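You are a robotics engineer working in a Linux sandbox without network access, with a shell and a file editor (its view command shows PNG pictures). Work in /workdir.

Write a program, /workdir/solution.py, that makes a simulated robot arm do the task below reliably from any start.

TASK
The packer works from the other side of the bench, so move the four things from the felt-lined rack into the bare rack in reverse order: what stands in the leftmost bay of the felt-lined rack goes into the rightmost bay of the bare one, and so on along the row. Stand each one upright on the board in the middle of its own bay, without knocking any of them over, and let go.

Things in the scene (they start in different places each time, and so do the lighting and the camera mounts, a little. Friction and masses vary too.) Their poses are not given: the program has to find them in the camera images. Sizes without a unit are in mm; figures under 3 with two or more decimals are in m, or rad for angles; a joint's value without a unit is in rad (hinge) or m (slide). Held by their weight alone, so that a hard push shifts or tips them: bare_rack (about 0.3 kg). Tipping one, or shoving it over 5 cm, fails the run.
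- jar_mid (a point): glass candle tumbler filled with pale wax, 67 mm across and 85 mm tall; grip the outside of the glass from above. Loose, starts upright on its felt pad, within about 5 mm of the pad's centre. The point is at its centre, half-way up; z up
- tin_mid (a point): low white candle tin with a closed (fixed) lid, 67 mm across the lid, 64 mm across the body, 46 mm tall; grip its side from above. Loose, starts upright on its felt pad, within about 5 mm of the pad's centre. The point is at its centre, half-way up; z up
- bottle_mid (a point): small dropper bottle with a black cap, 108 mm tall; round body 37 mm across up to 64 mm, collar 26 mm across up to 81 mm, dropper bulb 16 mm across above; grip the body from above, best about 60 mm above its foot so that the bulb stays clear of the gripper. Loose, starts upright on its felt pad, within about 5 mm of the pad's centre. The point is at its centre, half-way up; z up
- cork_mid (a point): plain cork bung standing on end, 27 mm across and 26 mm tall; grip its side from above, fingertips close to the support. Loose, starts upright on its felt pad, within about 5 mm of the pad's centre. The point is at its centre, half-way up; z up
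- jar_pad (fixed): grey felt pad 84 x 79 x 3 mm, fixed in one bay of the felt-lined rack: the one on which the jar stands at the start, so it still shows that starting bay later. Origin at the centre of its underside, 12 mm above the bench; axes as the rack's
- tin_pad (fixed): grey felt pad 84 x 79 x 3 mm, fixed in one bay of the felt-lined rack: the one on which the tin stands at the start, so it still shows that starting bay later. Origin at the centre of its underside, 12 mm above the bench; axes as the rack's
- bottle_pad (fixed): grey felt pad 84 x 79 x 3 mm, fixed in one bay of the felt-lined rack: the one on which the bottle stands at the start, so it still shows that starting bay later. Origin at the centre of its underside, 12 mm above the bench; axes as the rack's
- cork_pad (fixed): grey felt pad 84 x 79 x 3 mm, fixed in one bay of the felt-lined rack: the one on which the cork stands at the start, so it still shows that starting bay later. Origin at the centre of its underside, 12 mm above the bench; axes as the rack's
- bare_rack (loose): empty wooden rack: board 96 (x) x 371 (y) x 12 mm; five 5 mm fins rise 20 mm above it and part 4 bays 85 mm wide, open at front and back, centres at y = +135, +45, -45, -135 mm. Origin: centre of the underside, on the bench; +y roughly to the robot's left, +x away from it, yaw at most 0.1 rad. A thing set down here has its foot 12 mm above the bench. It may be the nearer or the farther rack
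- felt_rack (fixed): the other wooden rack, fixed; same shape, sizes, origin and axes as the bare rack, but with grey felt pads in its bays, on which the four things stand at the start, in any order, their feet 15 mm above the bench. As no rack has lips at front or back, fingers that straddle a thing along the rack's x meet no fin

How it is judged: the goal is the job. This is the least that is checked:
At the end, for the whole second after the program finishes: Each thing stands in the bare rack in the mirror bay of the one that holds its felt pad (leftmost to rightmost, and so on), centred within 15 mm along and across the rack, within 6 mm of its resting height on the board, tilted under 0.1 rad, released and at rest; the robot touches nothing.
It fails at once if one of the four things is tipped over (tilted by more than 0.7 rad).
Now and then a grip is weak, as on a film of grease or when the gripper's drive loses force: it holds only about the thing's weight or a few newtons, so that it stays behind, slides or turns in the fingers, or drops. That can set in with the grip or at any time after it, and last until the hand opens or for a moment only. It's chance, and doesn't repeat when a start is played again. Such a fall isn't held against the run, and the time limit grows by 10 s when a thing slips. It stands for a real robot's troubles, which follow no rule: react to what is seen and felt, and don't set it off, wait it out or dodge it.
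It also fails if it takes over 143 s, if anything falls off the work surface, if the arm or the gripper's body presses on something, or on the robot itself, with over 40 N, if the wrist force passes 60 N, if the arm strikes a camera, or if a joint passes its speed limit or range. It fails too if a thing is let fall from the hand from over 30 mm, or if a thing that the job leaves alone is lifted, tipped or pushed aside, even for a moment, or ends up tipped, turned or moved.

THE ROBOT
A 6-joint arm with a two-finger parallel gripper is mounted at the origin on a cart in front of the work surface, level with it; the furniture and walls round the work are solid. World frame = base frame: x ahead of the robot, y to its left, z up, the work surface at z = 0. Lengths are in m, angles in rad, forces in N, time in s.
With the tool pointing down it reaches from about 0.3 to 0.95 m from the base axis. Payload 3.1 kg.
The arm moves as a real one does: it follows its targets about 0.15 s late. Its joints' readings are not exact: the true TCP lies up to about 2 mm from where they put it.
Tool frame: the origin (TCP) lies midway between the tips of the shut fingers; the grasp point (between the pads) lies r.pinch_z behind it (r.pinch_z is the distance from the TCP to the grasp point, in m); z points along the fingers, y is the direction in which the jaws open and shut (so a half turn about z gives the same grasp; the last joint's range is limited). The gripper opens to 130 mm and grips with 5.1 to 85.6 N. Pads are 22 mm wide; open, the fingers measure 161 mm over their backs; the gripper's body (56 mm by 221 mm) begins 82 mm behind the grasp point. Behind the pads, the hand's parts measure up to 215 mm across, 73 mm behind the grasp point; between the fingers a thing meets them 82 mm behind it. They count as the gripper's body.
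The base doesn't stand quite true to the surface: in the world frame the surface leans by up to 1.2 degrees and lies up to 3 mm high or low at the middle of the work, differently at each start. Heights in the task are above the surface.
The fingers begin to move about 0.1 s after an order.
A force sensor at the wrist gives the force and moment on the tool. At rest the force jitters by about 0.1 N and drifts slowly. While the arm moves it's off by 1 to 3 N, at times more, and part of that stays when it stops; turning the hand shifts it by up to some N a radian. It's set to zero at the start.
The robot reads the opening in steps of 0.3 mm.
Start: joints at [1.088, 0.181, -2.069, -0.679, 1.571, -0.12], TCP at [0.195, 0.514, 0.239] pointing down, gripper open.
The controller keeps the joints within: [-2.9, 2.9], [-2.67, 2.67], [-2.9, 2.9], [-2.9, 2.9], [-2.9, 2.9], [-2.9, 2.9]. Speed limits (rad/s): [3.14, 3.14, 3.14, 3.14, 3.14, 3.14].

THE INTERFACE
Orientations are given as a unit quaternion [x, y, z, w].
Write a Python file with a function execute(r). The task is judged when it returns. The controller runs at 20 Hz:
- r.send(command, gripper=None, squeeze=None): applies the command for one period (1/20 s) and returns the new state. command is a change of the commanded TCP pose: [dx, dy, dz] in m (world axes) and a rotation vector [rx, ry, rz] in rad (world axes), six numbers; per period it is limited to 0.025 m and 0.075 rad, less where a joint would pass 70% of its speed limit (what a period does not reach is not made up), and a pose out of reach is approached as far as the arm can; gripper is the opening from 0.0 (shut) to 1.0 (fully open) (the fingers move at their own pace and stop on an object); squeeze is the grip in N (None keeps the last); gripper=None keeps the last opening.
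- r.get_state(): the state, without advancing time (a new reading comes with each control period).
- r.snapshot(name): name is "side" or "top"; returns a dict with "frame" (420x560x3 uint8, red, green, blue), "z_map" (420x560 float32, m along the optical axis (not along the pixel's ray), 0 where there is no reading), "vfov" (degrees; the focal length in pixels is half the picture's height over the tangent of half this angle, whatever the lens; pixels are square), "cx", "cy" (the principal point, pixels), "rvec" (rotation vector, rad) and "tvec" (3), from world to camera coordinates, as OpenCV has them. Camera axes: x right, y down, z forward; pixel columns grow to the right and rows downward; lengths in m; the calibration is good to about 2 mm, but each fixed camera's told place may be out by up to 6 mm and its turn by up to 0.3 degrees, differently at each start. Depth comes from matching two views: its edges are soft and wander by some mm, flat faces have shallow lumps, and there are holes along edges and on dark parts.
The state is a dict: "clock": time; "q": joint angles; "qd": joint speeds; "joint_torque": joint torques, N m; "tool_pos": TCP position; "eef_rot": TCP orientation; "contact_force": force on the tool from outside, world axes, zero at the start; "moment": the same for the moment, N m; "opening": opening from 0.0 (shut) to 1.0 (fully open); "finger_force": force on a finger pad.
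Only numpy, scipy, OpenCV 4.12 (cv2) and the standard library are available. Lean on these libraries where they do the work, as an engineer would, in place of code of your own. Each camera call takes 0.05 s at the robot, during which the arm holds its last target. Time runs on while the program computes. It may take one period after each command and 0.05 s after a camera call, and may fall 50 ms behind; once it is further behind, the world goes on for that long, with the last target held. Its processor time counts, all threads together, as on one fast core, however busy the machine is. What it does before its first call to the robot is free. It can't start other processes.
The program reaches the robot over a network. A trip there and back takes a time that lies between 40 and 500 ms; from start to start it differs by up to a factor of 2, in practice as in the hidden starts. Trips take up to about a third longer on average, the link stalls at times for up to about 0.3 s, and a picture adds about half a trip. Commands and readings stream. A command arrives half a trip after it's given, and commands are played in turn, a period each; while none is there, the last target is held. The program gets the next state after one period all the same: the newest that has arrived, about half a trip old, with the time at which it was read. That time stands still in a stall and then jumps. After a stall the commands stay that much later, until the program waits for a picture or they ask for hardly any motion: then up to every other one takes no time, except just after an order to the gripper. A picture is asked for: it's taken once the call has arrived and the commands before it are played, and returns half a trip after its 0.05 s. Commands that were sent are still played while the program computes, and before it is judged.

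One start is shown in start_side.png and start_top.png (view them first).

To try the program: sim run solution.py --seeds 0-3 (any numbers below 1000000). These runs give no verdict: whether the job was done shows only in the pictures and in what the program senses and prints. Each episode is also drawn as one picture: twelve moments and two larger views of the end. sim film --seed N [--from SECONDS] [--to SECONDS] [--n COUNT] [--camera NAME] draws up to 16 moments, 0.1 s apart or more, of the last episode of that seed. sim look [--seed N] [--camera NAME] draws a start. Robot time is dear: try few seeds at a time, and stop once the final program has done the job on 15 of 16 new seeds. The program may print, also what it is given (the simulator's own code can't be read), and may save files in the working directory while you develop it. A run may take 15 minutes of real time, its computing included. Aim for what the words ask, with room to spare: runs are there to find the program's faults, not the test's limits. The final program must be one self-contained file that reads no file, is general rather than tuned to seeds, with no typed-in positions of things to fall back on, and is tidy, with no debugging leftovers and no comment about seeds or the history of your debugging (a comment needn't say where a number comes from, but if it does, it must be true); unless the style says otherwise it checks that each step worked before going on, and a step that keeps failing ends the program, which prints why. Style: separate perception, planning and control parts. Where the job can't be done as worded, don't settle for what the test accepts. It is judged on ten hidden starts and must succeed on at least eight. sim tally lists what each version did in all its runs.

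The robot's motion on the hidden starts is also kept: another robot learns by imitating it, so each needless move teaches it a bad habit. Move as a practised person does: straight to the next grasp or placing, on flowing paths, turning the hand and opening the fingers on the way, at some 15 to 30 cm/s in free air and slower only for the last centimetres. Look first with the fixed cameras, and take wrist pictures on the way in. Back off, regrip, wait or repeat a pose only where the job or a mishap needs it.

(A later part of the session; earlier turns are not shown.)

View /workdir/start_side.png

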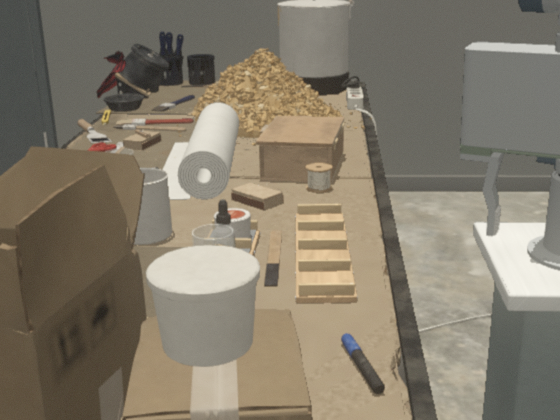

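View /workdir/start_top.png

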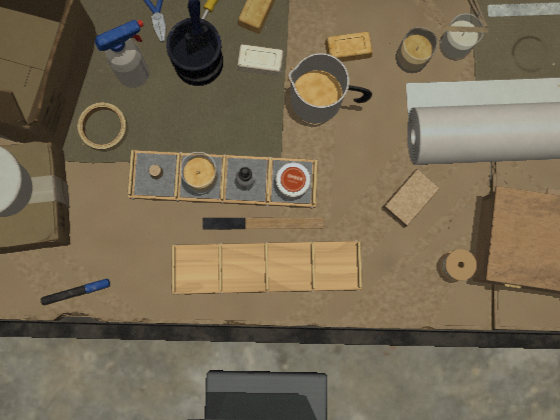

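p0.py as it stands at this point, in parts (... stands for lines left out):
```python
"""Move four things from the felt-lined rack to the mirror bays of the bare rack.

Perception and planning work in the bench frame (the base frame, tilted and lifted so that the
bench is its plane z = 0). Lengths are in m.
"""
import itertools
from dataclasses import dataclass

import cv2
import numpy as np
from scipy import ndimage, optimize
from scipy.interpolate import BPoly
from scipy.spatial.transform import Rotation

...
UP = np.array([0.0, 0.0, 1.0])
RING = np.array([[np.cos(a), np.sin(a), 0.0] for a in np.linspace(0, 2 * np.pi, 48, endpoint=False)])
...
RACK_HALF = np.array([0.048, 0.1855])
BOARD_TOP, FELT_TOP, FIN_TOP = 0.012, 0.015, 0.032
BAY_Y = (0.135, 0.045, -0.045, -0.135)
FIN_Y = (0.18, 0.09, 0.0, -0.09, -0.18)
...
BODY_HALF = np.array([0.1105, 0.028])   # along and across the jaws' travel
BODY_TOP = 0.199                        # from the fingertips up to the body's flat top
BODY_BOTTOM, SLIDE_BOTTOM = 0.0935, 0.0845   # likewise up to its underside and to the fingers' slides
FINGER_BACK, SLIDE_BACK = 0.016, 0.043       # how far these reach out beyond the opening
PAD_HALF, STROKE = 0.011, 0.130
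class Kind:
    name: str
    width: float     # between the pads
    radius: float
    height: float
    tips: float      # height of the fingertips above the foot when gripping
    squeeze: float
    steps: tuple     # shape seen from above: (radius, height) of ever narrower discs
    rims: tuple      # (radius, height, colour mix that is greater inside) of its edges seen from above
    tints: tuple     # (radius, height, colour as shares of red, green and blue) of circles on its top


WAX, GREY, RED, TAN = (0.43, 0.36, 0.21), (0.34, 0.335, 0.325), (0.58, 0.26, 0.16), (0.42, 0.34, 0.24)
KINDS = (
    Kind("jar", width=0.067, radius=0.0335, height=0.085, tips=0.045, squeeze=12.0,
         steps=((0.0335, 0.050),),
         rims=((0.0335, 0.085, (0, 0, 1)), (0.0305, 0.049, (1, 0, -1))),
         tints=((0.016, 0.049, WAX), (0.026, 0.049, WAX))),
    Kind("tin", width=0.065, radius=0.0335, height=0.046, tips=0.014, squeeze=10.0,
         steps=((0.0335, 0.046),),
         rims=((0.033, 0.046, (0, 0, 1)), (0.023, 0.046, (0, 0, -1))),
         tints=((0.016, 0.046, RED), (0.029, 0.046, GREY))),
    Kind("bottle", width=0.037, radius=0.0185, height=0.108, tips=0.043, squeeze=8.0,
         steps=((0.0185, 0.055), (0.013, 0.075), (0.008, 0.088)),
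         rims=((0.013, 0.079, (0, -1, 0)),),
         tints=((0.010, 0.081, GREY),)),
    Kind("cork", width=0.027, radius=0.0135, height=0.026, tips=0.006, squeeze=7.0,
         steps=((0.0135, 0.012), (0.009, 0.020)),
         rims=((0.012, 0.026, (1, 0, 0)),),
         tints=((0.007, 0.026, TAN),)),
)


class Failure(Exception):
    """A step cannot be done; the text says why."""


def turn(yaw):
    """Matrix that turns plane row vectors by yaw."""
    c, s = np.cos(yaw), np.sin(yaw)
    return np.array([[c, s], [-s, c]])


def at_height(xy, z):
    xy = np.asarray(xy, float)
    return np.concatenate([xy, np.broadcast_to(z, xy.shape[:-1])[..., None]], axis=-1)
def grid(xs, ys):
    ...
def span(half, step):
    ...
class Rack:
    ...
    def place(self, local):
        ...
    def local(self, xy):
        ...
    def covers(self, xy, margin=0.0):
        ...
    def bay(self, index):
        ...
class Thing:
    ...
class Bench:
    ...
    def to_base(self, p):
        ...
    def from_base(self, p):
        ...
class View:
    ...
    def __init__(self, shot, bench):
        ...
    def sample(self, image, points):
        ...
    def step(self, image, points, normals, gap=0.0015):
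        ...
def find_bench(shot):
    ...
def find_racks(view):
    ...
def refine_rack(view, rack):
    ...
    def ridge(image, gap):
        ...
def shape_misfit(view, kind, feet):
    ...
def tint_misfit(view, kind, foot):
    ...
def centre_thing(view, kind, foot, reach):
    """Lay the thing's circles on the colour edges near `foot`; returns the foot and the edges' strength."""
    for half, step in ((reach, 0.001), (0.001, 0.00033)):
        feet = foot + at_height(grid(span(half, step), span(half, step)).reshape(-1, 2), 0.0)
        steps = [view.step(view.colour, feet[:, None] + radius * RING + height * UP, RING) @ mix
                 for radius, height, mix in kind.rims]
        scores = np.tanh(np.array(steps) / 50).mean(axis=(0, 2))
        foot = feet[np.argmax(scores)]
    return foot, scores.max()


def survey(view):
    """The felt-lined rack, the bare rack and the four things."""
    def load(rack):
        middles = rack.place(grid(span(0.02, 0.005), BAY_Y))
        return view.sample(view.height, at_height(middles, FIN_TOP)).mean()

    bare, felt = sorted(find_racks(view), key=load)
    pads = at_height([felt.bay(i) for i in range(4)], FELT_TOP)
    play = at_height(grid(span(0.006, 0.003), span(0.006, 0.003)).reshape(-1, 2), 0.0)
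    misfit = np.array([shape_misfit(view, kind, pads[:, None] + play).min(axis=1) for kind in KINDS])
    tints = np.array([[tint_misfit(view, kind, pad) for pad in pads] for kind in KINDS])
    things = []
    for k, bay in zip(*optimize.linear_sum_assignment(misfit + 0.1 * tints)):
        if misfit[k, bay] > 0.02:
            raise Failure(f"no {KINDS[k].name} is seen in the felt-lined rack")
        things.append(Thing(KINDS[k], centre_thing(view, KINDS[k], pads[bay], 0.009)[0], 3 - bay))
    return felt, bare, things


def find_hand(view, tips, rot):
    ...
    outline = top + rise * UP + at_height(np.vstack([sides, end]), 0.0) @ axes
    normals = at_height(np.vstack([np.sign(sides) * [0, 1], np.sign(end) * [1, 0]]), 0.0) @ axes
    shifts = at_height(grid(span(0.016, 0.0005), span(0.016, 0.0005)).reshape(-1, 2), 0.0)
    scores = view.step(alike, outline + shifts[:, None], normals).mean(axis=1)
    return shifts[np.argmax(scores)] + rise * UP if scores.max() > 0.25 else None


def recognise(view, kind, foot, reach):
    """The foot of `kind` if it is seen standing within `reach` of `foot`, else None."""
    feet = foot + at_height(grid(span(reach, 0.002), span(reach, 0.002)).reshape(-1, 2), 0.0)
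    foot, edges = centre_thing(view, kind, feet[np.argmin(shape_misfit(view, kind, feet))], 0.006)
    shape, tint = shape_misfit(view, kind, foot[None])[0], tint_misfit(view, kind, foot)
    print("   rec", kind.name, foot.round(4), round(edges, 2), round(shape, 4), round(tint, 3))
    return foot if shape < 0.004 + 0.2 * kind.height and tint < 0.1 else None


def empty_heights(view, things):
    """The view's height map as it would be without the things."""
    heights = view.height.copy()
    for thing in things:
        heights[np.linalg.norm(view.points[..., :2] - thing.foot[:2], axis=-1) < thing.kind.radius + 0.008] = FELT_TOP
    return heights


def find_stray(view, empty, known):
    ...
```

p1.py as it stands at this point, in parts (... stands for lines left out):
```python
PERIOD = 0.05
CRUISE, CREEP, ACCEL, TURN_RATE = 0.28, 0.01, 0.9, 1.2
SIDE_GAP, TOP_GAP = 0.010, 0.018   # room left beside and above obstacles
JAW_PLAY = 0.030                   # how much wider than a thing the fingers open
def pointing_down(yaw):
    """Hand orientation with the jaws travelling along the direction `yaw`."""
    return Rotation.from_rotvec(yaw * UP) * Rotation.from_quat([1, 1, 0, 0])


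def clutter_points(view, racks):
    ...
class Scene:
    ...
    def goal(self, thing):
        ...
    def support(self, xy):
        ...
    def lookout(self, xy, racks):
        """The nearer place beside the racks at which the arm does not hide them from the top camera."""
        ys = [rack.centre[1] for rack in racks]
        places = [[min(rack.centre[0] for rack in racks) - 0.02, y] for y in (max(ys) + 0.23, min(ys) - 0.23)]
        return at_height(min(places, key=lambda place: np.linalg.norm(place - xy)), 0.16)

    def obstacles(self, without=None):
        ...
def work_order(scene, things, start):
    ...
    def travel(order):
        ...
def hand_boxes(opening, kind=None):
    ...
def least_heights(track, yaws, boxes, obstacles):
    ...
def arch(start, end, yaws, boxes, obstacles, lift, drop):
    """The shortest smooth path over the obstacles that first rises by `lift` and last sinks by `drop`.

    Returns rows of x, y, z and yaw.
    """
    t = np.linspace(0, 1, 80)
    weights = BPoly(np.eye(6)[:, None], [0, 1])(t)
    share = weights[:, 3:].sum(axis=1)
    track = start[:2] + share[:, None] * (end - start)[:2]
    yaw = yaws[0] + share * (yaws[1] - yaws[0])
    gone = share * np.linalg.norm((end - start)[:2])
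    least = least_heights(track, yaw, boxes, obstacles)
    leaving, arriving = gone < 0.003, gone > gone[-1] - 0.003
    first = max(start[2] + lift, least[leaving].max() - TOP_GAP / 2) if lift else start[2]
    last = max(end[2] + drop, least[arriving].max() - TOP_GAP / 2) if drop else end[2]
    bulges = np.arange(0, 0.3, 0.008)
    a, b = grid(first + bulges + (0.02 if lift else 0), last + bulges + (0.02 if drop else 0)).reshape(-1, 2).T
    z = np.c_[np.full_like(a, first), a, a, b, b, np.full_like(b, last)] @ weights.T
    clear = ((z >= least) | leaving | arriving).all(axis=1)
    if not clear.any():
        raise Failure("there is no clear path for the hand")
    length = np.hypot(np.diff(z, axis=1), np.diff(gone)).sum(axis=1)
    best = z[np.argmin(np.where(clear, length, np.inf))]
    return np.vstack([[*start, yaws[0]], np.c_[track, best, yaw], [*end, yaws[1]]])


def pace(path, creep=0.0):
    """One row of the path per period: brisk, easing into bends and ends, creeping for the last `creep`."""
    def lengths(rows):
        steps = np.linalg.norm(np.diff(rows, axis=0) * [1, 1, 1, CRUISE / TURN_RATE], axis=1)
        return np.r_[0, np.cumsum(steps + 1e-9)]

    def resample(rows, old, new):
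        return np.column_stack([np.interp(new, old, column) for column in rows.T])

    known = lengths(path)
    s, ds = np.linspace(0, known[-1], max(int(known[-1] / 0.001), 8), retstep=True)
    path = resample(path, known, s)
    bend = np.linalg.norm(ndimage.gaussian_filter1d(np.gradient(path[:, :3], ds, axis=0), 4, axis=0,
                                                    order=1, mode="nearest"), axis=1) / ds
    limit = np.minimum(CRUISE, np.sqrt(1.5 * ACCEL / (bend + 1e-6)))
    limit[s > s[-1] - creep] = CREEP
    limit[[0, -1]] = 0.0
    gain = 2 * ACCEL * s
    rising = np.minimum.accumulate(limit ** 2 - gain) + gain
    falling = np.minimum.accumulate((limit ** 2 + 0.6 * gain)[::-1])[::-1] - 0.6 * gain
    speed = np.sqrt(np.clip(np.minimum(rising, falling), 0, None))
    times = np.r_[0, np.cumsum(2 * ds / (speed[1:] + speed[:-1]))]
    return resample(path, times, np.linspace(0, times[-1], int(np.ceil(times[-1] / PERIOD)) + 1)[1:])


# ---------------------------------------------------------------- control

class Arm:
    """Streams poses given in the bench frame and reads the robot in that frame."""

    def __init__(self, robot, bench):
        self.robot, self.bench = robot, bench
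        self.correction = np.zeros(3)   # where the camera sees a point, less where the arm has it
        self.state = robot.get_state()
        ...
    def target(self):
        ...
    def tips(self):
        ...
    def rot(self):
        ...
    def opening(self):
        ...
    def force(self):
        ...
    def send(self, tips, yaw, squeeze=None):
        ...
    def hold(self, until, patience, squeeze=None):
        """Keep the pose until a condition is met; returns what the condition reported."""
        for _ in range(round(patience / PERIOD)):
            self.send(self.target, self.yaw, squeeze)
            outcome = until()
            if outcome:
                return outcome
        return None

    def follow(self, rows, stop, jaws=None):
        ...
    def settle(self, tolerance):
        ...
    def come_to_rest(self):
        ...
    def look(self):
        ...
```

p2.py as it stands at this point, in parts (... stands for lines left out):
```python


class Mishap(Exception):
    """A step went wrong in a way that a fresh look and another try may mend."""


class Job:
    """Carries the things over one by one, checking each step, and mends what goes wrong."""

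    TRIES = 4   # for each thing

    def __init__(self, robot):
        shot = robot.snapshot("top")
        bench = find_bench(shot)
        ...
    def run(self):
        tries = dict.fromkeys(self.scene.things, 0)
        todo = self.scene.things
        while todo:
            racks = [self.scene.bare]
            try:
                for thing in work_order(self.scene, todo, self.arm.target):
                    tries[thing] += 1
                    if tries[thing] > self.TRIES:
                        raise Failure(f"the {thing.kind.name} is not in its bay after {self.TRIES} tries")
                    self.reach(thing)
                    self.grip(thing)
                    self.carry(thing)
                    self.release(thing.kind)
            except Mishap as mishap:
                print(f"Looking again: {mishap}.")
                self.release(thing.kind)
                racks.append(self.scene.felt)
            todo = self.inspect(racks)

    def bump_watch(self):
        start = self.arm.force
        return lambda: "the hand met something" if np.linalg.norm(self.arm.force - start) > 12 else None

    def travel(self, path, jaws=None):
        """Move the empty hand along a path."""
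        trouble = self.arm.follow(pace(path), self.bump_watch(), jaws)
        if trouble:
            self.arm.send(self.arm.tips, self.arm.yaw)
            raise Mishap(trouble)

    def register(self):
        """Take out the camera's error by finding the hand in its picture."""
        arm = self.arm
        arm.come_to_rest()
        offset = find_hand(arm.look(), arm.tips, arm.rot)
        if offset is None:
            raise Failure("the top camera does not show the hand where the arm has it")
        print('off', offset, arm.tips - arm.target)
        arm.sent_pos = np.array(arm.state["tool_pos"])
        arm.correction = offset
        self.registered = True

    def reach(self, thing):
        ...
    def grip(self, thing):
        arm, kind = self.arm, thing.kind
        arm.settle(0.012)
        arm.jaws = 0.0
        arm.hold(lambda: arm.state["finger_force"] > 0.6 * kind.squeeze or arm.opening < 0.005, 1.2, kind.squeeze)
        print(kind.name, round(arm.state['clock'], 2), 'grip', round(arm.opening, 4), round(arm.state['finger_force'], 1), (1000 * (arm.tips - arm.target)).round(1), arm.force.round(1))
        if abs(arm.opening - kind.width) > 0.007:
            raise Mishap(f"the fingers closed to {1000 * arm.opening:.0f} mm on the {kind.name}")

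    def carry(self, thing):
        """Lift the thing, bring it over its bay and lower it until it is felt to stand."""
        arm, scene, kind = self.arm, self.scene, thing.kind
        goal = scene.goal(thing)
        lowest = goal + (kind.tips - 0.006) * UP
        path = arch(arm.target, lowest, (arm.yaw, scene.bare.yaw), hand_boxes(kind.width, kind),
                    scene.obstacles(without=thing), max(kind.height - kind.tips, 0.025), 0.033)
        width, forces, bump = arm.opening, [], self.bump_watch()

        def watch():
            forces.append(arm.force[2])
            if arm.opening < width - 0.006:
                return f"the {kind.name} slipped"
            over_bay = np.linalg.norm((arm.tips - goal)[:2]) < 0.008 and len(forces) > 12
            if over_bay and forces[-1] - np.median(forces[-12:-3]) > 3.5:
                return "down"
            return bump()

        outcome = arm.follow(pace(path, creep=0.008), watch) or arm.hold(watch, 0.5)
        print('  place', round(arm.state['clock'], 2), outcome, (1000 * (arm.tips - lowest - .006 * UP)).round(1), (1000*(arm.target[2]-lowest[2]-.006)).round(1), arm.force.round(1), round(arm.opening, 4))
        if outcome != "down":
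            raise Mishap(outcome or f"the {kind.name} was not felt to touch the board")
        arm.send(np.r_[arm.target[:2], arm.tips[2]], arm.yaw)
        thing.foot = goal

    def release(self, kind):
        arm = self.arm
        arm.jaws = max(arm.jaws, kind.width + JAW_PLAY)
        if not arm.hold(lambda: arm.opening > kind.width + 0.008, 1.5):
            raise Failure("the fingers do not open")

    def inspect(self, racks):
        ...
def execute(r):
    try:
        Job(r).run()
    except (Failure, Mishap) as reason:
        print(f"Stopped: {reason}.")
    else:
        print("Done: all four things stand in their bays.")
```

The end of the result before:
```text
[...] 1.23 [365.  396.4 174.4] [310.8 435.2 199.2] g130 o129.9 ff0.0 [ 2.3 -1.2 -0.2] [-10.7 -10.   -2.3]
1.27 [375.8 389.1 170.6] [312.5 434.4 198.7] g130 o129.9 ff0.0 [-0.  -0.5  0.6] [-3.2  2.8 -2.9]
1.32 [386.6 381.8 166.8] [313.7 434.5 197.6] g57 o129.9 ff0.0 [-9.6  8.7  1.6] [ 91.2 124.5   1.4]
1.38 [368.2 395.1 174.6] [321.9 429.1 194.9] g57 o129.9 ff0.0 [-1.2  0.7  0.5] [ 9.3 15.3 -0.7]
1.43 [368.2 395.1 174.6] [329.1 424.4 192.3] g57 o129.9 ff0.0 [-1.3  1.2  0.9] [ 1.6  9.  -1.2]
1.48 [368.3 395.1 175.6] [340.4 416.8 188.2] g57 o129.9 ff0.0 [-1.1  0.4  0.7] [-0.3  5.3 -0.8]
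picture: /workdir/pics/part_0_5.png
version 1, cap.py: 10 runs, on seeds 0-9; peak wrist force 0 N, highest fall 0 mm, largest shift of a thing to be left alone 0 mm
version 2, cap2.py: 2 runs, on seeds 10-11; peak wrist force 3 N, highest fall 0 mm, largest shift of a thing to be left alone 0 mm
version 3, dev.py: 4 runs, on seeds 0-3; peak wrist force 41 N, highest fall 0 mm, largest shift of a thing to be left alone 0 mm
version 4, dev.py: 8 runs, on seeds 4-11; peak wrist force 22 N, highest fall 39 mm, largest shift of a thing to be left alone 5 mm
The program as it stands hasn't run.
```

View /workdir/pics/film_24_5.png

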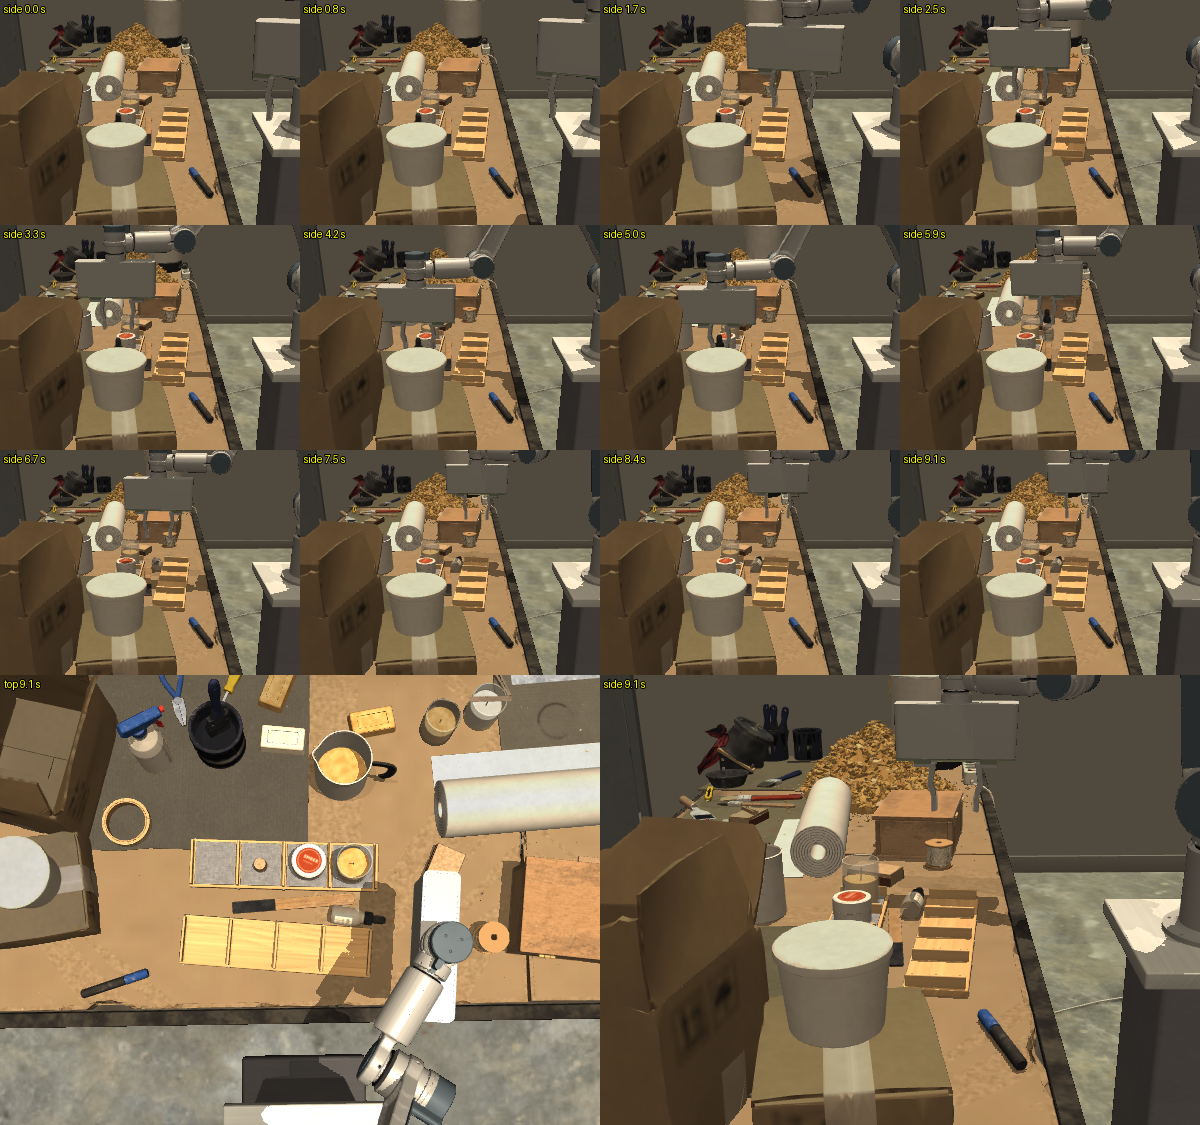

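```bash
cd /workdir; python3 - <<'E'
s=open('p0.py').read()
s=s.replace("import itertools\n","import itertools\nfrom collections import deque\n")
s=s.replace("tips=0.045","tips=0.032").replace("tips=0.014","tips=0.008").replace("tips=0.043","tips=0.027")
s=s.replace("rims=((0.012, 0.026, (1, 0, 0)),),","rims=((0.012, 0.026, (1, 0, 0)), (0.012, 0.026, (1, 0, -1))),")
s=s.replace("colour mix that is greater inside","colour mix that changes there")
s=s.replace("    steps: tuple     # shape seen from above: (radius, height) of ever narrower discs","    steps: tuple     # its shape in the depth picture: (radius, height) of ever narrower discs")
s=s.replace("scores = np.tanh(np.array(steps) / 50).mean(axis=(0, 2))","scores = abs(np.tanh(np.array(steps) / 50).mean(axis=2)).mean(axis=0)")
s=s.replace("near `foot`; returns the foot and the edges' strength.","near `foot`.").replace("    return foot, scores.max()","    return foot").replace("pads[bay], 0.009)[0]","pads[bay], 0.009)")
s=s.replace("if misfit[k, bay] > 0.02:","if misfit[k, bay] > 0.03:")
s=s.replace('''class Failure(Exception):
    """A step cannot be done; the text says why."""
''','''class Failure(Exception):
    """The job cannot go on; the text says why."""


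class Mishap(Exception):
    """A step went wrong in a way that a fresh look and another try may mend."""
''')
a=s.index('def recognise');b=s.index('def empty_heights')
s=s[:a]+'''def recognise(view, kind, foot, reach):
    """The foot of `kind` if it is seen standing within `reach` of `foot`, else None."""
    feet = foot + at_height(grid(span(reach, 0.002), span(reach, 0.002)).reshape(-1, 2), 0.0)
    foot = centre_thing(view, kind, feet[np.argmin(shape_misfit(view, kind, feet))], 0.005)
    radius, height = kind.steps[-1]
    top = foot + 0.5 * radius * RING + height * UP
    error = np.median(view.sample(view.height, top) - top[:, 2])
    return foot if abs(error) < 0.005 + 0.22 * height and tint_misfit(view, kind, foot) < 0.11 else None


'''+s[b:]
open('p0.py','w').write(s)
E
cat > p1.py <<'E'


# ---------------------------------------------------------------- planning

PERIOD = 0.05
CRUISE, LANDING, FEEL, CREEP = 0.28, 0.11, 0.02, 0.01   # speeds
ACCEL, TURN_RATE = 0.9, 1.2
SIDE_GAP, TOP_GAP = 0.010, 0.018   # room left beside and above obstacles
JAW_PLAY = 0.030                   # how much wider than a thing the fingers open
OVERTRAVEL = 0.006                 # how far below its expected height a support is felt for
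CENTRED = 0.010                    # a thing farther than this from its bay's middle is placed again


def pointing_down(yaw):
    """Hand orientation with the jaws travelling along the direction `yaw`."""
    return Rotation.from_rotvec(yaw * UP) * Rotation.from_quat([1, 1, 0, 0])


def apart(a, b):
    """Distance in the bench's plane."""
    return np.linalg.norm((a - b)[:2])


@dataclass
class Scene:
    felt: Rack
    bare: Rack
    things: list
    clutter: np.ndarray

    def goal(self, thing):
        return at_height(self.bare.bay(thing.goal), BOARD_TOP)

    def in_place(self, thing):
        return abs(self.bare.local(thing.foot[:2]) - [0.0, BAY_Y[thing.goal]]).max() < CENTRED

    def support(self, xy):
        return FELT_TOP if self.felt.covers(xy) else BOARD_TOP if self.bare.covers(xy) else 0.0

    def obstacles(self, without=None):
        """Points on the tops of everything that the hand must keep clear of."""
        fins = grid(span(RACK_HALF[0], 0.008), FIN_Y).reshape(-1, 2)
        edges = grid([-RACK_HALF[0], RACK_HALF[0]], span(RACK_HALF[1], 0.012)).reshape(-1, 2)
        points = [self.clutter]
        for rack in (self.felt, self.bare):
            points += [at_height(rack.place(fins), FIN_TOP), at_height(rack.place(edges), BOARD_TOP)]
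        points += [t.foot + t.kind.radius * RING[::2] + t.kind.height * UP for t in self.things if t is not without]
        return np.vstack(points)


def lookout(racks, start):
    """The nearer place beside the racks at which the arm does not hide them from the top camera."""
    xs, ys = np.transpose([rack.centre for rack in racks])
    places = at_height([[xs.min() - 0.02, ys.max() + 0.23], [xs.min() - 0.02, ys.min() - 0.23]], 0.16)
    return min(places, key=lambda place: apart(place, start))


def work_order(scene, things, start):
    """The order with the least travel of the empty hand in which every bay is free in time."""
    def cost(order):
        origins = [start] + [scene.goal(t) for t in order]
        ends = [t.foot for t in order] + [lookout([scene.bare], origins[-1])]
        blocked = sum(apart(scene.goal(t), later.foot) < t.kind.radius + later.kind.radius + SIDE_GAP
                      for t, later in itertools.combinations(order, 2))
        return blocked, sum(map(apart, origins, ends))

    return min(itertools.permutations(things), key=cost)


def hand_boxes(opening, radius=None, hang=0.0):
    """The hand, and a load reaching `hang` below its fingertips, as (half length, half width, underside)."""
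    boxes = [(opening / 2 + FINGER_BACK, PAD_HALF, 0.0),
             (opening / 2 + SLIDE_BACK, BODY_HALF[1], SLIDE_BOTTOM), (*BODY_HALF, BODY_BOTTOM)]
    if radius:
        boxes += [(radius * np.cos(a), radius * np.sin(a), -hang) for a in (0.3, 0.785, 1.27)]
    return boxes


def touching_heights(track, yaws, boxes, obstacles, side_gap):
    """Fingertip height at which the boxes would touch an obstacle, at each point of a track."""
    near = (obstacles[:, :2] > track.min(axis=0) - 0.14) & (obstacles[:, :2] < track.max(axis=0) + 0.14)
    obstacles = obstacles[near.all(axis=1)]
    local = abs((obstacles[:, :2] - track[:, None]) @ np.array([turn(-yaw) for yaw in yaws]))
    heights = np.zeros(len(track))
    for length, width, underside in boxes:
        inside = (local[..., 0] < length + side_gap) & (local[..., 1] < width + side_gap)
        heights = np.maximum(heights, (inside * obstacles[:, 2]).max(axis=1, initial=0) - underside)
    return heights


def choose_grasp(scene, thing):
    """Fingertip position and yaw for a grasp: across the rack, unless a stray thing leaves no room for that."""
    tips = at_height(thing.foot[:2], max(thing.foot[2] + thing.kind.tips, BOARD_TOP + 0.002))
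    rack = min(scene.felt, scene.bare, key=lambda rack: abs(rack.local(tips[:2])[0]))
    yaws = rack.yaw + np.array([0.0, -0.4, 0.4, -0.8, 0.8, -1.2, -np.pi / 2])
    touching = touching_heights(np.tile(tips[:2], (len(yaws), 1)), yaws, hand_boxes(thing.kind.width + JAW_PLAY),
                                scene.obstacles(without=thing), 0.002)
    if touching.min() > tips[2]:
        raise Failure(f"there is no room to grip the {thing.kind.name}")
    return tips, yaws[np.argmax(touching <= tips[2])]


def arch(start, end, yaws, boxes, obstacles, lift, drop):
    """The shortest smooth path over the obstacles that first rises by `lift` and last sinks by `drop`.

    Returns rows of x, y, z and yaw.
    """
    weights = BPoly(np.eye(6)[:, None], [0, 1])(np.linspace(0, 1, 80))
    share = weights[:, 3:].sum(axis=1)
    track = start[:2] + share[:, None] * (end - start)[:2]
    yaw = yaws[0] + share * (yaws[1] - yaws[0])
    gone = share * apart(start, end)
    least = touching_heights(track, yaw, boxes, obstacles, SIDE_GAP) + TOP_GAP
    leaving, arriving = gone < 0.003, gone > gone[-1] - 0.003
    first = max(start[2] + lift, least[leaving].max() - TOP_GAP / 2)
    last = max(end[2] + drop, least[arriving].max() - TOP_GAP / 2)
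    bulges = np.arange(0, 0.3, 0.008)
    a, b = grid(first + bulges + 0.02 * (first > start[2]), last + bulges + 0.02 * (last > end[2])).reshape(-1, 2).T
    z = np.c_[np.full_like(a, first), a, a, b, b, np.full_like(b, last)] @ weights.T
    clear = ((z >= least) | leaving | arriving).all(axis=1)
    if not clear.any():
        raise Failure("there is no clear path for the hand")
    length = np.hypot(np.diff(z, axis=1), np.diff(gone)).sum(axis=1)
    best = z[np.argmin(np.where(clear, length, np.inf))]
    return np.vstack([[*start, yaws[0]], np.c_[track, best, yaw], [*end, yaws[1]]])


def pace(path, endings=()):
    """One row of the path per period, easing into bends and ends; `endings` are (last stretch, its speed)."""
    def resample(rows, old, new):
        return np.column_stack([np.interp(new, old, column) for column in rows.T])

    steps = np.linalg.norm(np.diff(path, axis=0) * [1, 1, 1, CRUISE / TURN_RATE], axis=1)
    known = np.r_[0, np.cumsum(steps + 1e-9)]
    s, ds = np.linspace(0, known[-1], max(int(known[-1] / 0.001), 8), retstep=True)
    path = resample(path, known, s)
    heading = np.gradient(path[:, :3], ds, axis=0)
    bend = np.linalg.norm(ndimage.gaussian_filter1d(heading, 4, axis=0, order=1, mode="nearest"), axis=1) / ds
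    limit = np.minimum(CRUISE, np.sqrt(1.5 * ACCEL / (bend + 1e-6)))
    for stretch, speed in endings:
        limit = np.where(s > s[-1] - stretch, np.minimum(limit, speed), limit)
    limit[[0, -1]] = 0.0
    gain, loss = 2 * ACCEL * s, 1.2 * ACCEL * s
    rising = np.minimum.accumulate(limit ** 2 - gain) + gain
    falling = np.minimum.accumulate((limit ** 2 + loss)[::-1])[::-1] - loss
    speed = np.sqrt(np.clip(np.minimum(rising, falling), 1e-12, None))
    times = np.r_[0, np.cumsum(2 * ds / (speed[1:] + speed[:-1]))]
    return resample(path, times, np.linspace(0, times[-1], int(np.ceil(times[-1] / PERIOD)) + 1)[1:])


# ---------------------------------------------------------------- control

class Arm:
    """Streams poses given in the bench frame and reads the robot in that frame."""

    def __init__(self, robot, bench):
        self.robot, self.bench = robot, bench
        self.correction = np.zeros(3)   # where the camera sees a point, less where the arm has it
        self.state = robot.get_state()
        self.recent = deque([self.state], maxlen=12)
        self.sent_pos = np.array(self.state["tool_pos"])
        self.sent_rot = Rotation.from_quat(self.state["eef_rot"])
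        jaws = self.rot.apply([0, 1, 0])
        self.yaw = np.arctan2(jaws[1], jaws[0])
        self.jaws = self.opening

    @property
    def target(self):
        return self.bench.from_base(self.sent_pos) + self.correction

    @property
    def tips(self):
        return self.bench.from_base(self.state["tool_pos"]) + self.correction

    @property
    def rot(self):
        return self.bench.rot.inv() * Rotation.from_quat(self.state["eef_rot"])

    @property
    def opening(self):
        return self.state["opening"] * STROKE

    def last(self, key, count):
        """The newest distinct readings, oldest first."""
        return np.array([state[key] for state in self.recent])[-count:]

    def steady(self, key):
        """A reading without the spikes that a jerk of the arm puts on it."""
        return np.median(self.last(key, 3), axis=0)

    def take(self, state):
        if state["clock"] > self.state["clock"]:
            self.recent.append(state)
        self.state = state

    def send(self, tips, yaw, squeeze=None):
        move = self.bench.to_base(tips - self.correction) - self.sent_pos
        spin = (self.bench.rot * pointing_down(yaw) * self.sent_rot.inv()).as_rotvec()
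        move *= min(1.0, 0.02 / (np.linalg.norm(move) + 1e-12))
        spin *= min(1.0, 0.07 / (np.linalg.norm(spin) + 1e-12))
        self.sent_pos, self.sent_rot, self.yaw = self.sent_pos + move, Rotation.from_rotvec(spin) * self.sent_rot, yaw
        self.take(self.robot.send(np.r_[move, spin], gripper=min(self.jaws / STROKE, 1.0), squeeze=squeeze))

    def hold(self, until, patience, squeeze=None):
        """Keep the pose until a condition is met; returns what the condition reported."""
        for _ in range(round(patience / PERIOD)):
            self.send(self.target, self.yaw, squeeze)
            outcome = until()
            if outcome:
                return outcome
        return None

    def follow(self, rows, watch, jaws=None):
        """Play paced rows, setting the opening on the way; returns early with what `watch` reports."""
        for i, row in enumerate(rows):
            if jaws is not None and i >= 0.4 * len(rows):
                self.jaws = jaws
            self.send(row[:3], row[3])
            outcome = watch()
            if outcome:
                return outcome
        return None

    def ease_off(self, rise):
        """Stop, taking back any descent that the arm has not yet made, and rise a little."""
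        stop = at_height(self.target[:2], max(self.target[2], self.tips[2] + rise))
        self.send(stop, self.yaw)
        while np.linalg.norm(self.target - stop) > 1e-4:
            self.send(stop, self.yaw)

    def catch_up(self, tolerance):
        self.hold(lambda: np.linalg.norm(self.tips - self.target) < tolerance, 1.0)

    def come_to_rest(self):
        self.hold(lambda: np.linalg.norm(self.tips - self.target) < 0.008 and abs(self.last("qd", 1)).max() < 0.02, 1.5)

    def adopt_reading(self, axes):
        """At rest: take out the standing difference between the commanded position and the one read."""
        self.sent_pos[axes] = np.array(self.state["tool_pos"])[axes]

    def bump_watch(self):
        start = self.steady("contact_force")
        return lambda: np.linalg.norm(self.steady("contact_force") - start) > 10

    def touching_down(self):
        """Whether the upward force on the hand has just risen."""
        forces = self.last("contact_force", 12)[:, 2]
        return forces[-1] - np.median(forces[:-3]) > 3.5

    def look(self):
        shot = self.robot.snapshot("top")
        self.take(self.robot.get_state())
        return View(shot, self.bench)
E
cat > p2.py <<'E'


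class Job:
    """Carries the things over one by one, checking each step, and mends what goes wrong."""

    TRIES = 4   # for each thing

    def __init__(self, robot):
        shot = robot.snapshot("top")
        bench = find_bench(shot)
        view = View(shot, bench)
        felt, bare, things = survey(view)
        self.scene = Scene(felt, bare, things, clutter_points(view, (felt, bare)))
        self.empty = empty_heights(view, things)
        self.arm = Arm(robot, bench)
        self.registered = False

    def run(self):
        scene = self.scene
        tries = dict.fromkeys(scene.things, 0)
        while todo := [thing for thing in scene.things if not scene.in_place(thing)]:
            racks = [scene.bare]
            for thing in work_order(scene, todo, self.arm.target):
                tries[thing] += 1
                if tries[thing] > self.TRIES:
                    raise Failure(f"the {thing.kind.name} is not in its bay after {self.TRIES} tries")
                try:
                    self.reach(thing)
                    self.grip(thing.kind)
                    self.carry(thing)
                    self.release(thing.kind)
                except Mishap as mishap:
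                    print(f"Looking again: {mishap}.")
                    self.release(thing.kind)
                    racks.append(scene.felt)
                    break
            self.inspect(racks)

    def travel(self, path, jaws=None):
        """Move the empty hand along a path."""
        if self.arm.follow(pace(path), self.arm.bump_watch(), jaws):
            self.arm.ease_off(0.01)
            raise Mishap("the empty hand met something")

    def register(self):
        """Take out the camera's error by finding the hand in its picture."""
        arm = self.arm
        for _ in range(3):
            arm.come_to_rest()
            offset = find_hand(arm.look(), arm.tips, arm.rot)
            if offset is not None:
                arm.adopt_reading([2])
                arm.correction, self.registered = offset, True
                return
        raise Failure("the top camera does not show the hand where the arm has it")

    def reach(self, thing):
        """Bring the open fingers round the thing; the first time, register the camera on the way in."""
        arm, obstacles = self.arm, self.scene.obstacles()
        grasp, yaw = choose_grasp(self.scene, thing)
        jaws = thing.kind.width + JAW_PLAY
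        boxes = hand_boxes(max(jaws, arm.jaws))
        if self.registered:
            self.travel(arch(arm.target, grasp, (arm.yaw, yaw), boxes, obstacles, 0.01, 0.01), jaws)
        else:
            hover = thing.foot + (thing.kind.height + 0.025) * UP
            self.travel(arch(arm.target, hover, (arm.yaw, yaw), boxes, obstacles, 0.0, 0.001), jaws)
            self.register()
            self.travel(np.array([[*arm.target, yaw], [*(hover - 0.018 * UP), yaw], [*grasp, yaw]]))
        arm.catch_up(0.012)

    def grip(self, kind):
        """Close the fingers and check width and force; a slack grip is taken again."""
        arm = self.arm

        def firm():
            return arm.state["finger_force"] > 0.6 * kind.squeeze and arm.opening < kind.width + 0.007

        def stalled():
            return arm.opening < kind.width + 0.007 and np.ptp(arm.last("opening", 4)) * STROKE < 0.001

        for _ in range(3):
            arm.jaws = 0.0
            arm.hold(lambda: firm() or stalled(), 1.5, kind.squeeze)
            if abs(arm.opening - kind.width) > 0.007:
                raise Mishap(f"the fingers closed to {1000 * arm.opening:.0f} mm on the {kind.name}")
            if firm():
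                arm.adopt_reading([0, 1, 2])
                return
            print(f"The grip on the {kind.name} is slack: taking it again.")
            self.release(kind)
        raise Mishap(f"the grip on the {kind.name} stays slack")

    def carry(self, thing):
        """Lift the thing, bring it over its bay and lower it until it is felt to stand."""
        arm, scene, kind = self.arm, self.scene, thing.kind
        goal, width, bumped = scene.goal(thing), arm.opening, arm.bump_watch()
        hang = arm.target[2] - thing.foot[2]
        depth = kind.height - hang
        # The lift is straight for the grip's whole depth, so that a thing that stays behind is not dragged over.
        path = arch(arm.target, goal + (hang - OVERTRAVEL) * UP, (arm.yaw, scene.bare.yaw),
                    hand_boxes(kind.width, kind.radius, hang), scene.obstacles(without=thing),
                    lift=max(depth, 0.025), drop=OVERTRAVEL + FIN_TOP - BOARD_TOP + min(depth, 0.025))

        def watch():
            if arm.opening < width - 0.005:
                return "slipped"
            if apart(arm.target, thing.foot) < 0.02 and arm.steady("finger_force") < 0.5 * kind.squeeze \
                    and arm.tips[2] < path[1, 2] and max(arm.last("finger_force", 2)) < 0.5 * kind.squeeze:
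                return "came loose"
            if apart(arm.tips, goal) < 0.008 and arm.target[2] < arm.tips[2] and arm.touching_down():
                return "stands" if arm.tips[2] < goal[2] + hang + 0.008 else "touched early"
            return "met something" if bumped() else None

        rows = pace(path, ((0.04, LANDING), (OVERTRAVEL + 0.002, CREEP)))
        outcome = arm.follow(rows, watch) or arm.hold(watch, 0.6)
        if outcome == "stands":
            arm.ease_off(0.0)
            thing.foot = goal
        elif outcome is None:
            thing.foot = goal
            raise Mishap(f"the {kind.name} was not felt to touch the board")
        else:
            print(f"The {kind.name} {outcome}.")
            self.set_down(thing, hang)

    def set_down(self, thing, hang):
        """After trouble on the way, stand the thing in the nearer of its two places, however low it now hangs."""
        arm, scene, kind = self.arm, self.scene, thing.kind
        goal = scene.goal(thing)

        def check_held():
            if arm.opening < 0.008:
                arm.ease_off(0.01)
                raise Mishap(f"the {kind.name} is not in the hand")

        arm.ease_off(0.008)
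        arm.come_to_rest()
        check_held()
        place = min(thing.foot, goal, key=lambda place: apart(place, arm.target))
        yaw = scene.bare.yaw if place is goal else arm.yaw
        if apart(place, arm.target) > 0.006:
            path = arch(arm.target, place + kind.height * UP, (arm.yaw, yaw),
                        hand_boxes(kind.width, kind.radius, kind.height), scene.obstacles(without=thing), 0.0, 0.005)
            arm.follow(pace(path), check_held)
            arm.come_to_rest()
        thing.foot = place
        start = arm.steady("contact_force")[2]

        def standing():
            check_held()
            return min(arm.last("contact_force", 2)[:, 2]) - start > 3.0

        lowest = place + (hang - OVERTRAVEL) * UP
        path = np.array([[*arm.target, arm.yaw], [*place[:2], arm.target[2], yaw], [*lowest, yaw]])
        felt = arm.follow(pace(path, ((kind.height - hang + OVERTRAVEL, FEEL),)), standing) or arm.hold(standing, 0.6)
        arm.ease_off(0.0)
        if place is not goal or not felt:
            raise Mishap(f"the {kind.name} had to be set down")

    def release(self, kind):
        arm = self.arm
        arm.jaws = max(arm.jaws, kind.width + JAW_PLAY)
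        if not arm.hold(lambda: arm.opening > kind.width + 0.008, 2.0):
            raise Failure("the fingers do not open")

    def inspect(self, racks):
        """Step aside from the racks and find the bare rack and every thing afresh."""
        arm, scene = self.arm, self.scene
        self.travel(arch(arm.target, lookout(racks, arm.target), (arm.yaw, arm.yaw), hand_boxes(arm.jaws),
                         scene.obstacles(), 0.01, 0.0))
        arm.catch_up(0.02)
        view = arm.look()
        scene.bare = refine_rack(view, scene.bare)
        relocate(view, self.empty, scene.things, scene.support)


def execute(r):
    try:
        Job(r).run()
    except (Failure, Mishap) as reason:
        print(f"Stopped: {reason}.")
    else:
        print("Done: all four things stand in their bays.")
E
python3 - <<'E'
s=open('/workdir/p2.py').read()
s=s.replace('''            if apart(arm.target, thing.foot) < 0.02 and arm.steady("finger_force") < 0.5 * kind.squeeze \\
                    and arm.tips[2] < path[1, 2] and max(arm.last("finger_force", 2)) < 0.5 * kind.squeeze:
''','''            slack = len(arm.recent) > 1 and max(arm.last("finger_force", 2)) < 0.5 * kind.squeeze
            if slack and apart(arm.target, thing.foot) < 0.02:
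''').replace("len(arm.recent) > 1 and ","")
open('/workdir/p2.py','w').write(s)
s=open('/workdir/p0.py').read()
s+='''

def relocate(view, empty, things, support):
    """Update the things' feet from a new picture; `support` gives the height of the ground at a place."""
    known = []
    for thing in things:
        foot = recognise(view, thing.kind, thing.foot, 0.012)
        if foot is not None:
            thing.foot = foot
            known.append(thing)
    for thing in [t for t in things if t not in known]:
        lump = find_stray(view, empty, known)
        if lump is None:
            raise Failure(f"the {thing.kind.name} is nowhere to be seen")
        xy = np.median(lump[:, :2], axis=0)
        foot = recognise(view, thing.kind, at_height(xy, support(xy)), 0.014)
        if foot is None:
            raise Failure(f"the {thing.kind.name} has fallen over")
        thing.foot = foot
        known.append(thing)


def clutter_points(view, racks):
    """Tops of what lies round the racks, one point to a 10 mm cell."""
    p = view.points[ndimage.binary_erosion(view.valid)]
    p = p[(p[:, 2] > 0.012) & (p[:, 0] > 0.25)]
    for rack in racks:
        p = p[~rack.covers(p[:, :2], 0.016)]
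    p = p[np.argsort(-p[:, 2])]
    return p[np.unique(np.floor(p[:, :2] / 0.01) @ [1000, 1], return_index=True)[1]]
'''
open('/workdir/p0.py','w').write(s)
E
cat p0.py p1.py p2.py > solution.py
cat >> harness.py <<'E'
def _wrap(name, post):
    f = getattr(Job, name)
    def g(self, *a):
        try: return f(self, *a)
        finally: post(self, *a)
    setattr(Job, name, g)
_wrap('register', lambda j: print('  off', (j.arm.correction*1e3).round(1)))
_wrap('grip', lambda j, k: print('  %s t=%.1f grip %.1f ff %.1f' % (k.name, j.arm.state['clock'], j.arm.opening*1e3, j.arm.state['finger_force']), end=' '))
_wrap('carry', lambda j, t: print('-> t=%.1f' % j.arm.state['clock'], (1e3*(j.arm.tips - j.scene.goal(t) - t.kind.tips*UP)).round(1), j.arm.state['contact_force'].round(1)))
_wrap('inspect', lambda j, r: print('  errors', [(t.kind.name, (1000 * (j.scene.bare.local(t.foot[:2]) - [0, BAY_Y[t.goal]])).round(1).tolist()) for t in j.scene.things]))
E
cat > t3.py <<'E'
import pickle,glob,solution as S
from solution import *
np.set_printoptions(precision=1,suppress=True)
for f in sorted(glob.glob('runs/*')):
    log,sh=pickle.load(open(f,'rb'));b=find_bench(sh[0][2]);v=View(sh[0][2],b);felt,bare,th=survey(v)
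    sc=Scene(felt,bare,th,clutter_points(v,(felt,bare)));e=empty_heights(v,th)
    yaws=[round(choose_grasp(sc,t)[1]-felt.yaw,2) for t in th]
    v2=View(sh[-1][2],b);b2=refine_rack(v2,bare)
    ghost=[t.kind.name for t in th if recognise(v2,t.kind,t.foot,.012) is not None]
    for t in th: t.foot=sc.goal(t)
    try: relocate(v2,e,th,sc.support)
    except Failure as x: print(x)
    print(f[-12:],any(yaws),ghost,(b2.centre-bare.centre)*1e3,*[1e3*(b2.local(t.foot[:2])-[0,BAY_Y[t.goal]]) for t in th], find_stray(v2,e,th) is None)
E
python3 t3.py; for s in $(seq 12 41); do sim look --seed $s --camera top >/dev/null; done; python3 -c "
import cv2,numpy as np
im=[cv2.imread(f'pics/look_{s}.png')[70:330,100:460] for s in range(12,42)]
cv2.imwrite('m.png',np.vstack([np.hstack(im[i:i+5]) for i in range(0,30,5)]))"
```

View /workdir/m.png

```text
2326.379.pkl False [] [0. 0.] [3.3 1.4] [ 2.7 -1.6] [3.3 0.7] [ 1.7 -2.6] False
2330.756.pkl False [] [-0.  -0.5] [2.6 2.3] [2.  0.6] [1.2 2.6] [ 0.1 -1.2] False
2333.625.pkl False [] [0. 0.] [4.3 0. ] [4.  0.3] [3.3 0.3] [2.1 6.9] False
2333.701.pkl False [] [0. 0.] [1.3 1.1] [ 1.  -0.3] [1.3 0.4] [-0.5  2. ] False
the bottle has fallen over
2442.844.pkl False ['jar', 'tin', 'cork'] [0. 0.] [ 164.  -269.6] [163.5 -95.7] [0. 0.] [0. 0.] False
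2464.791.pkl False [] [0. 0.] [3.  0.5] [ 3.  -0.5] [ 2.6 -0.5] [1.7 0.6] False
2473.339.pkl False [] [ 0.  -0.5] [ 2.1 -3.7] [1.6 2.8] [ 2.2 -0.3] [-2.1  1.3] False
2491.532.pkl False [] [0.5 0. ] [-0.1  2. ] [0.  3.3] [ 0.9 -0. ] [-1.9  6.4] False
2497.425.pkl False [] [0. 0.] [1.4 4.6] [1.7 3.3] [ 2.7 -0.4] [1.7 0.3] False
2508.826.pkl False [] [0. 0.] [ 1.  -0.1] [2.8 1.4] [1.9 2.9] [0.8 1.6] False
2534.846.pkl False [] [0. 0.] [2.6 0.6] [2.3 3.9] [2.2 2.2] [ 0.4 -0.6] False
2542.871.pkl False [] [0. 0.] [2.7 1. ] [0.6 1.3] [ 0.3 -0.7] [ 0.  -0.7] False
[ WARN:0@0.181] global loadsave.cpp:275 findDecoder imread_('pics/look_37.png'): can't open/read file: check file path/integrity
Traceback (most recent call last):
  File "<string>", line 3, in <module>
    im=[cv2.imread(f'pics/look_{s}.png')[70:330,100:460] for s in range(12,42)]
        ~~~~~~~~~~~~~~~~~~~~~~~~~~~~~~~~^^^^^^^^^^^^^^^^
TypeError: 'NoneType' object is not subscriptable
```

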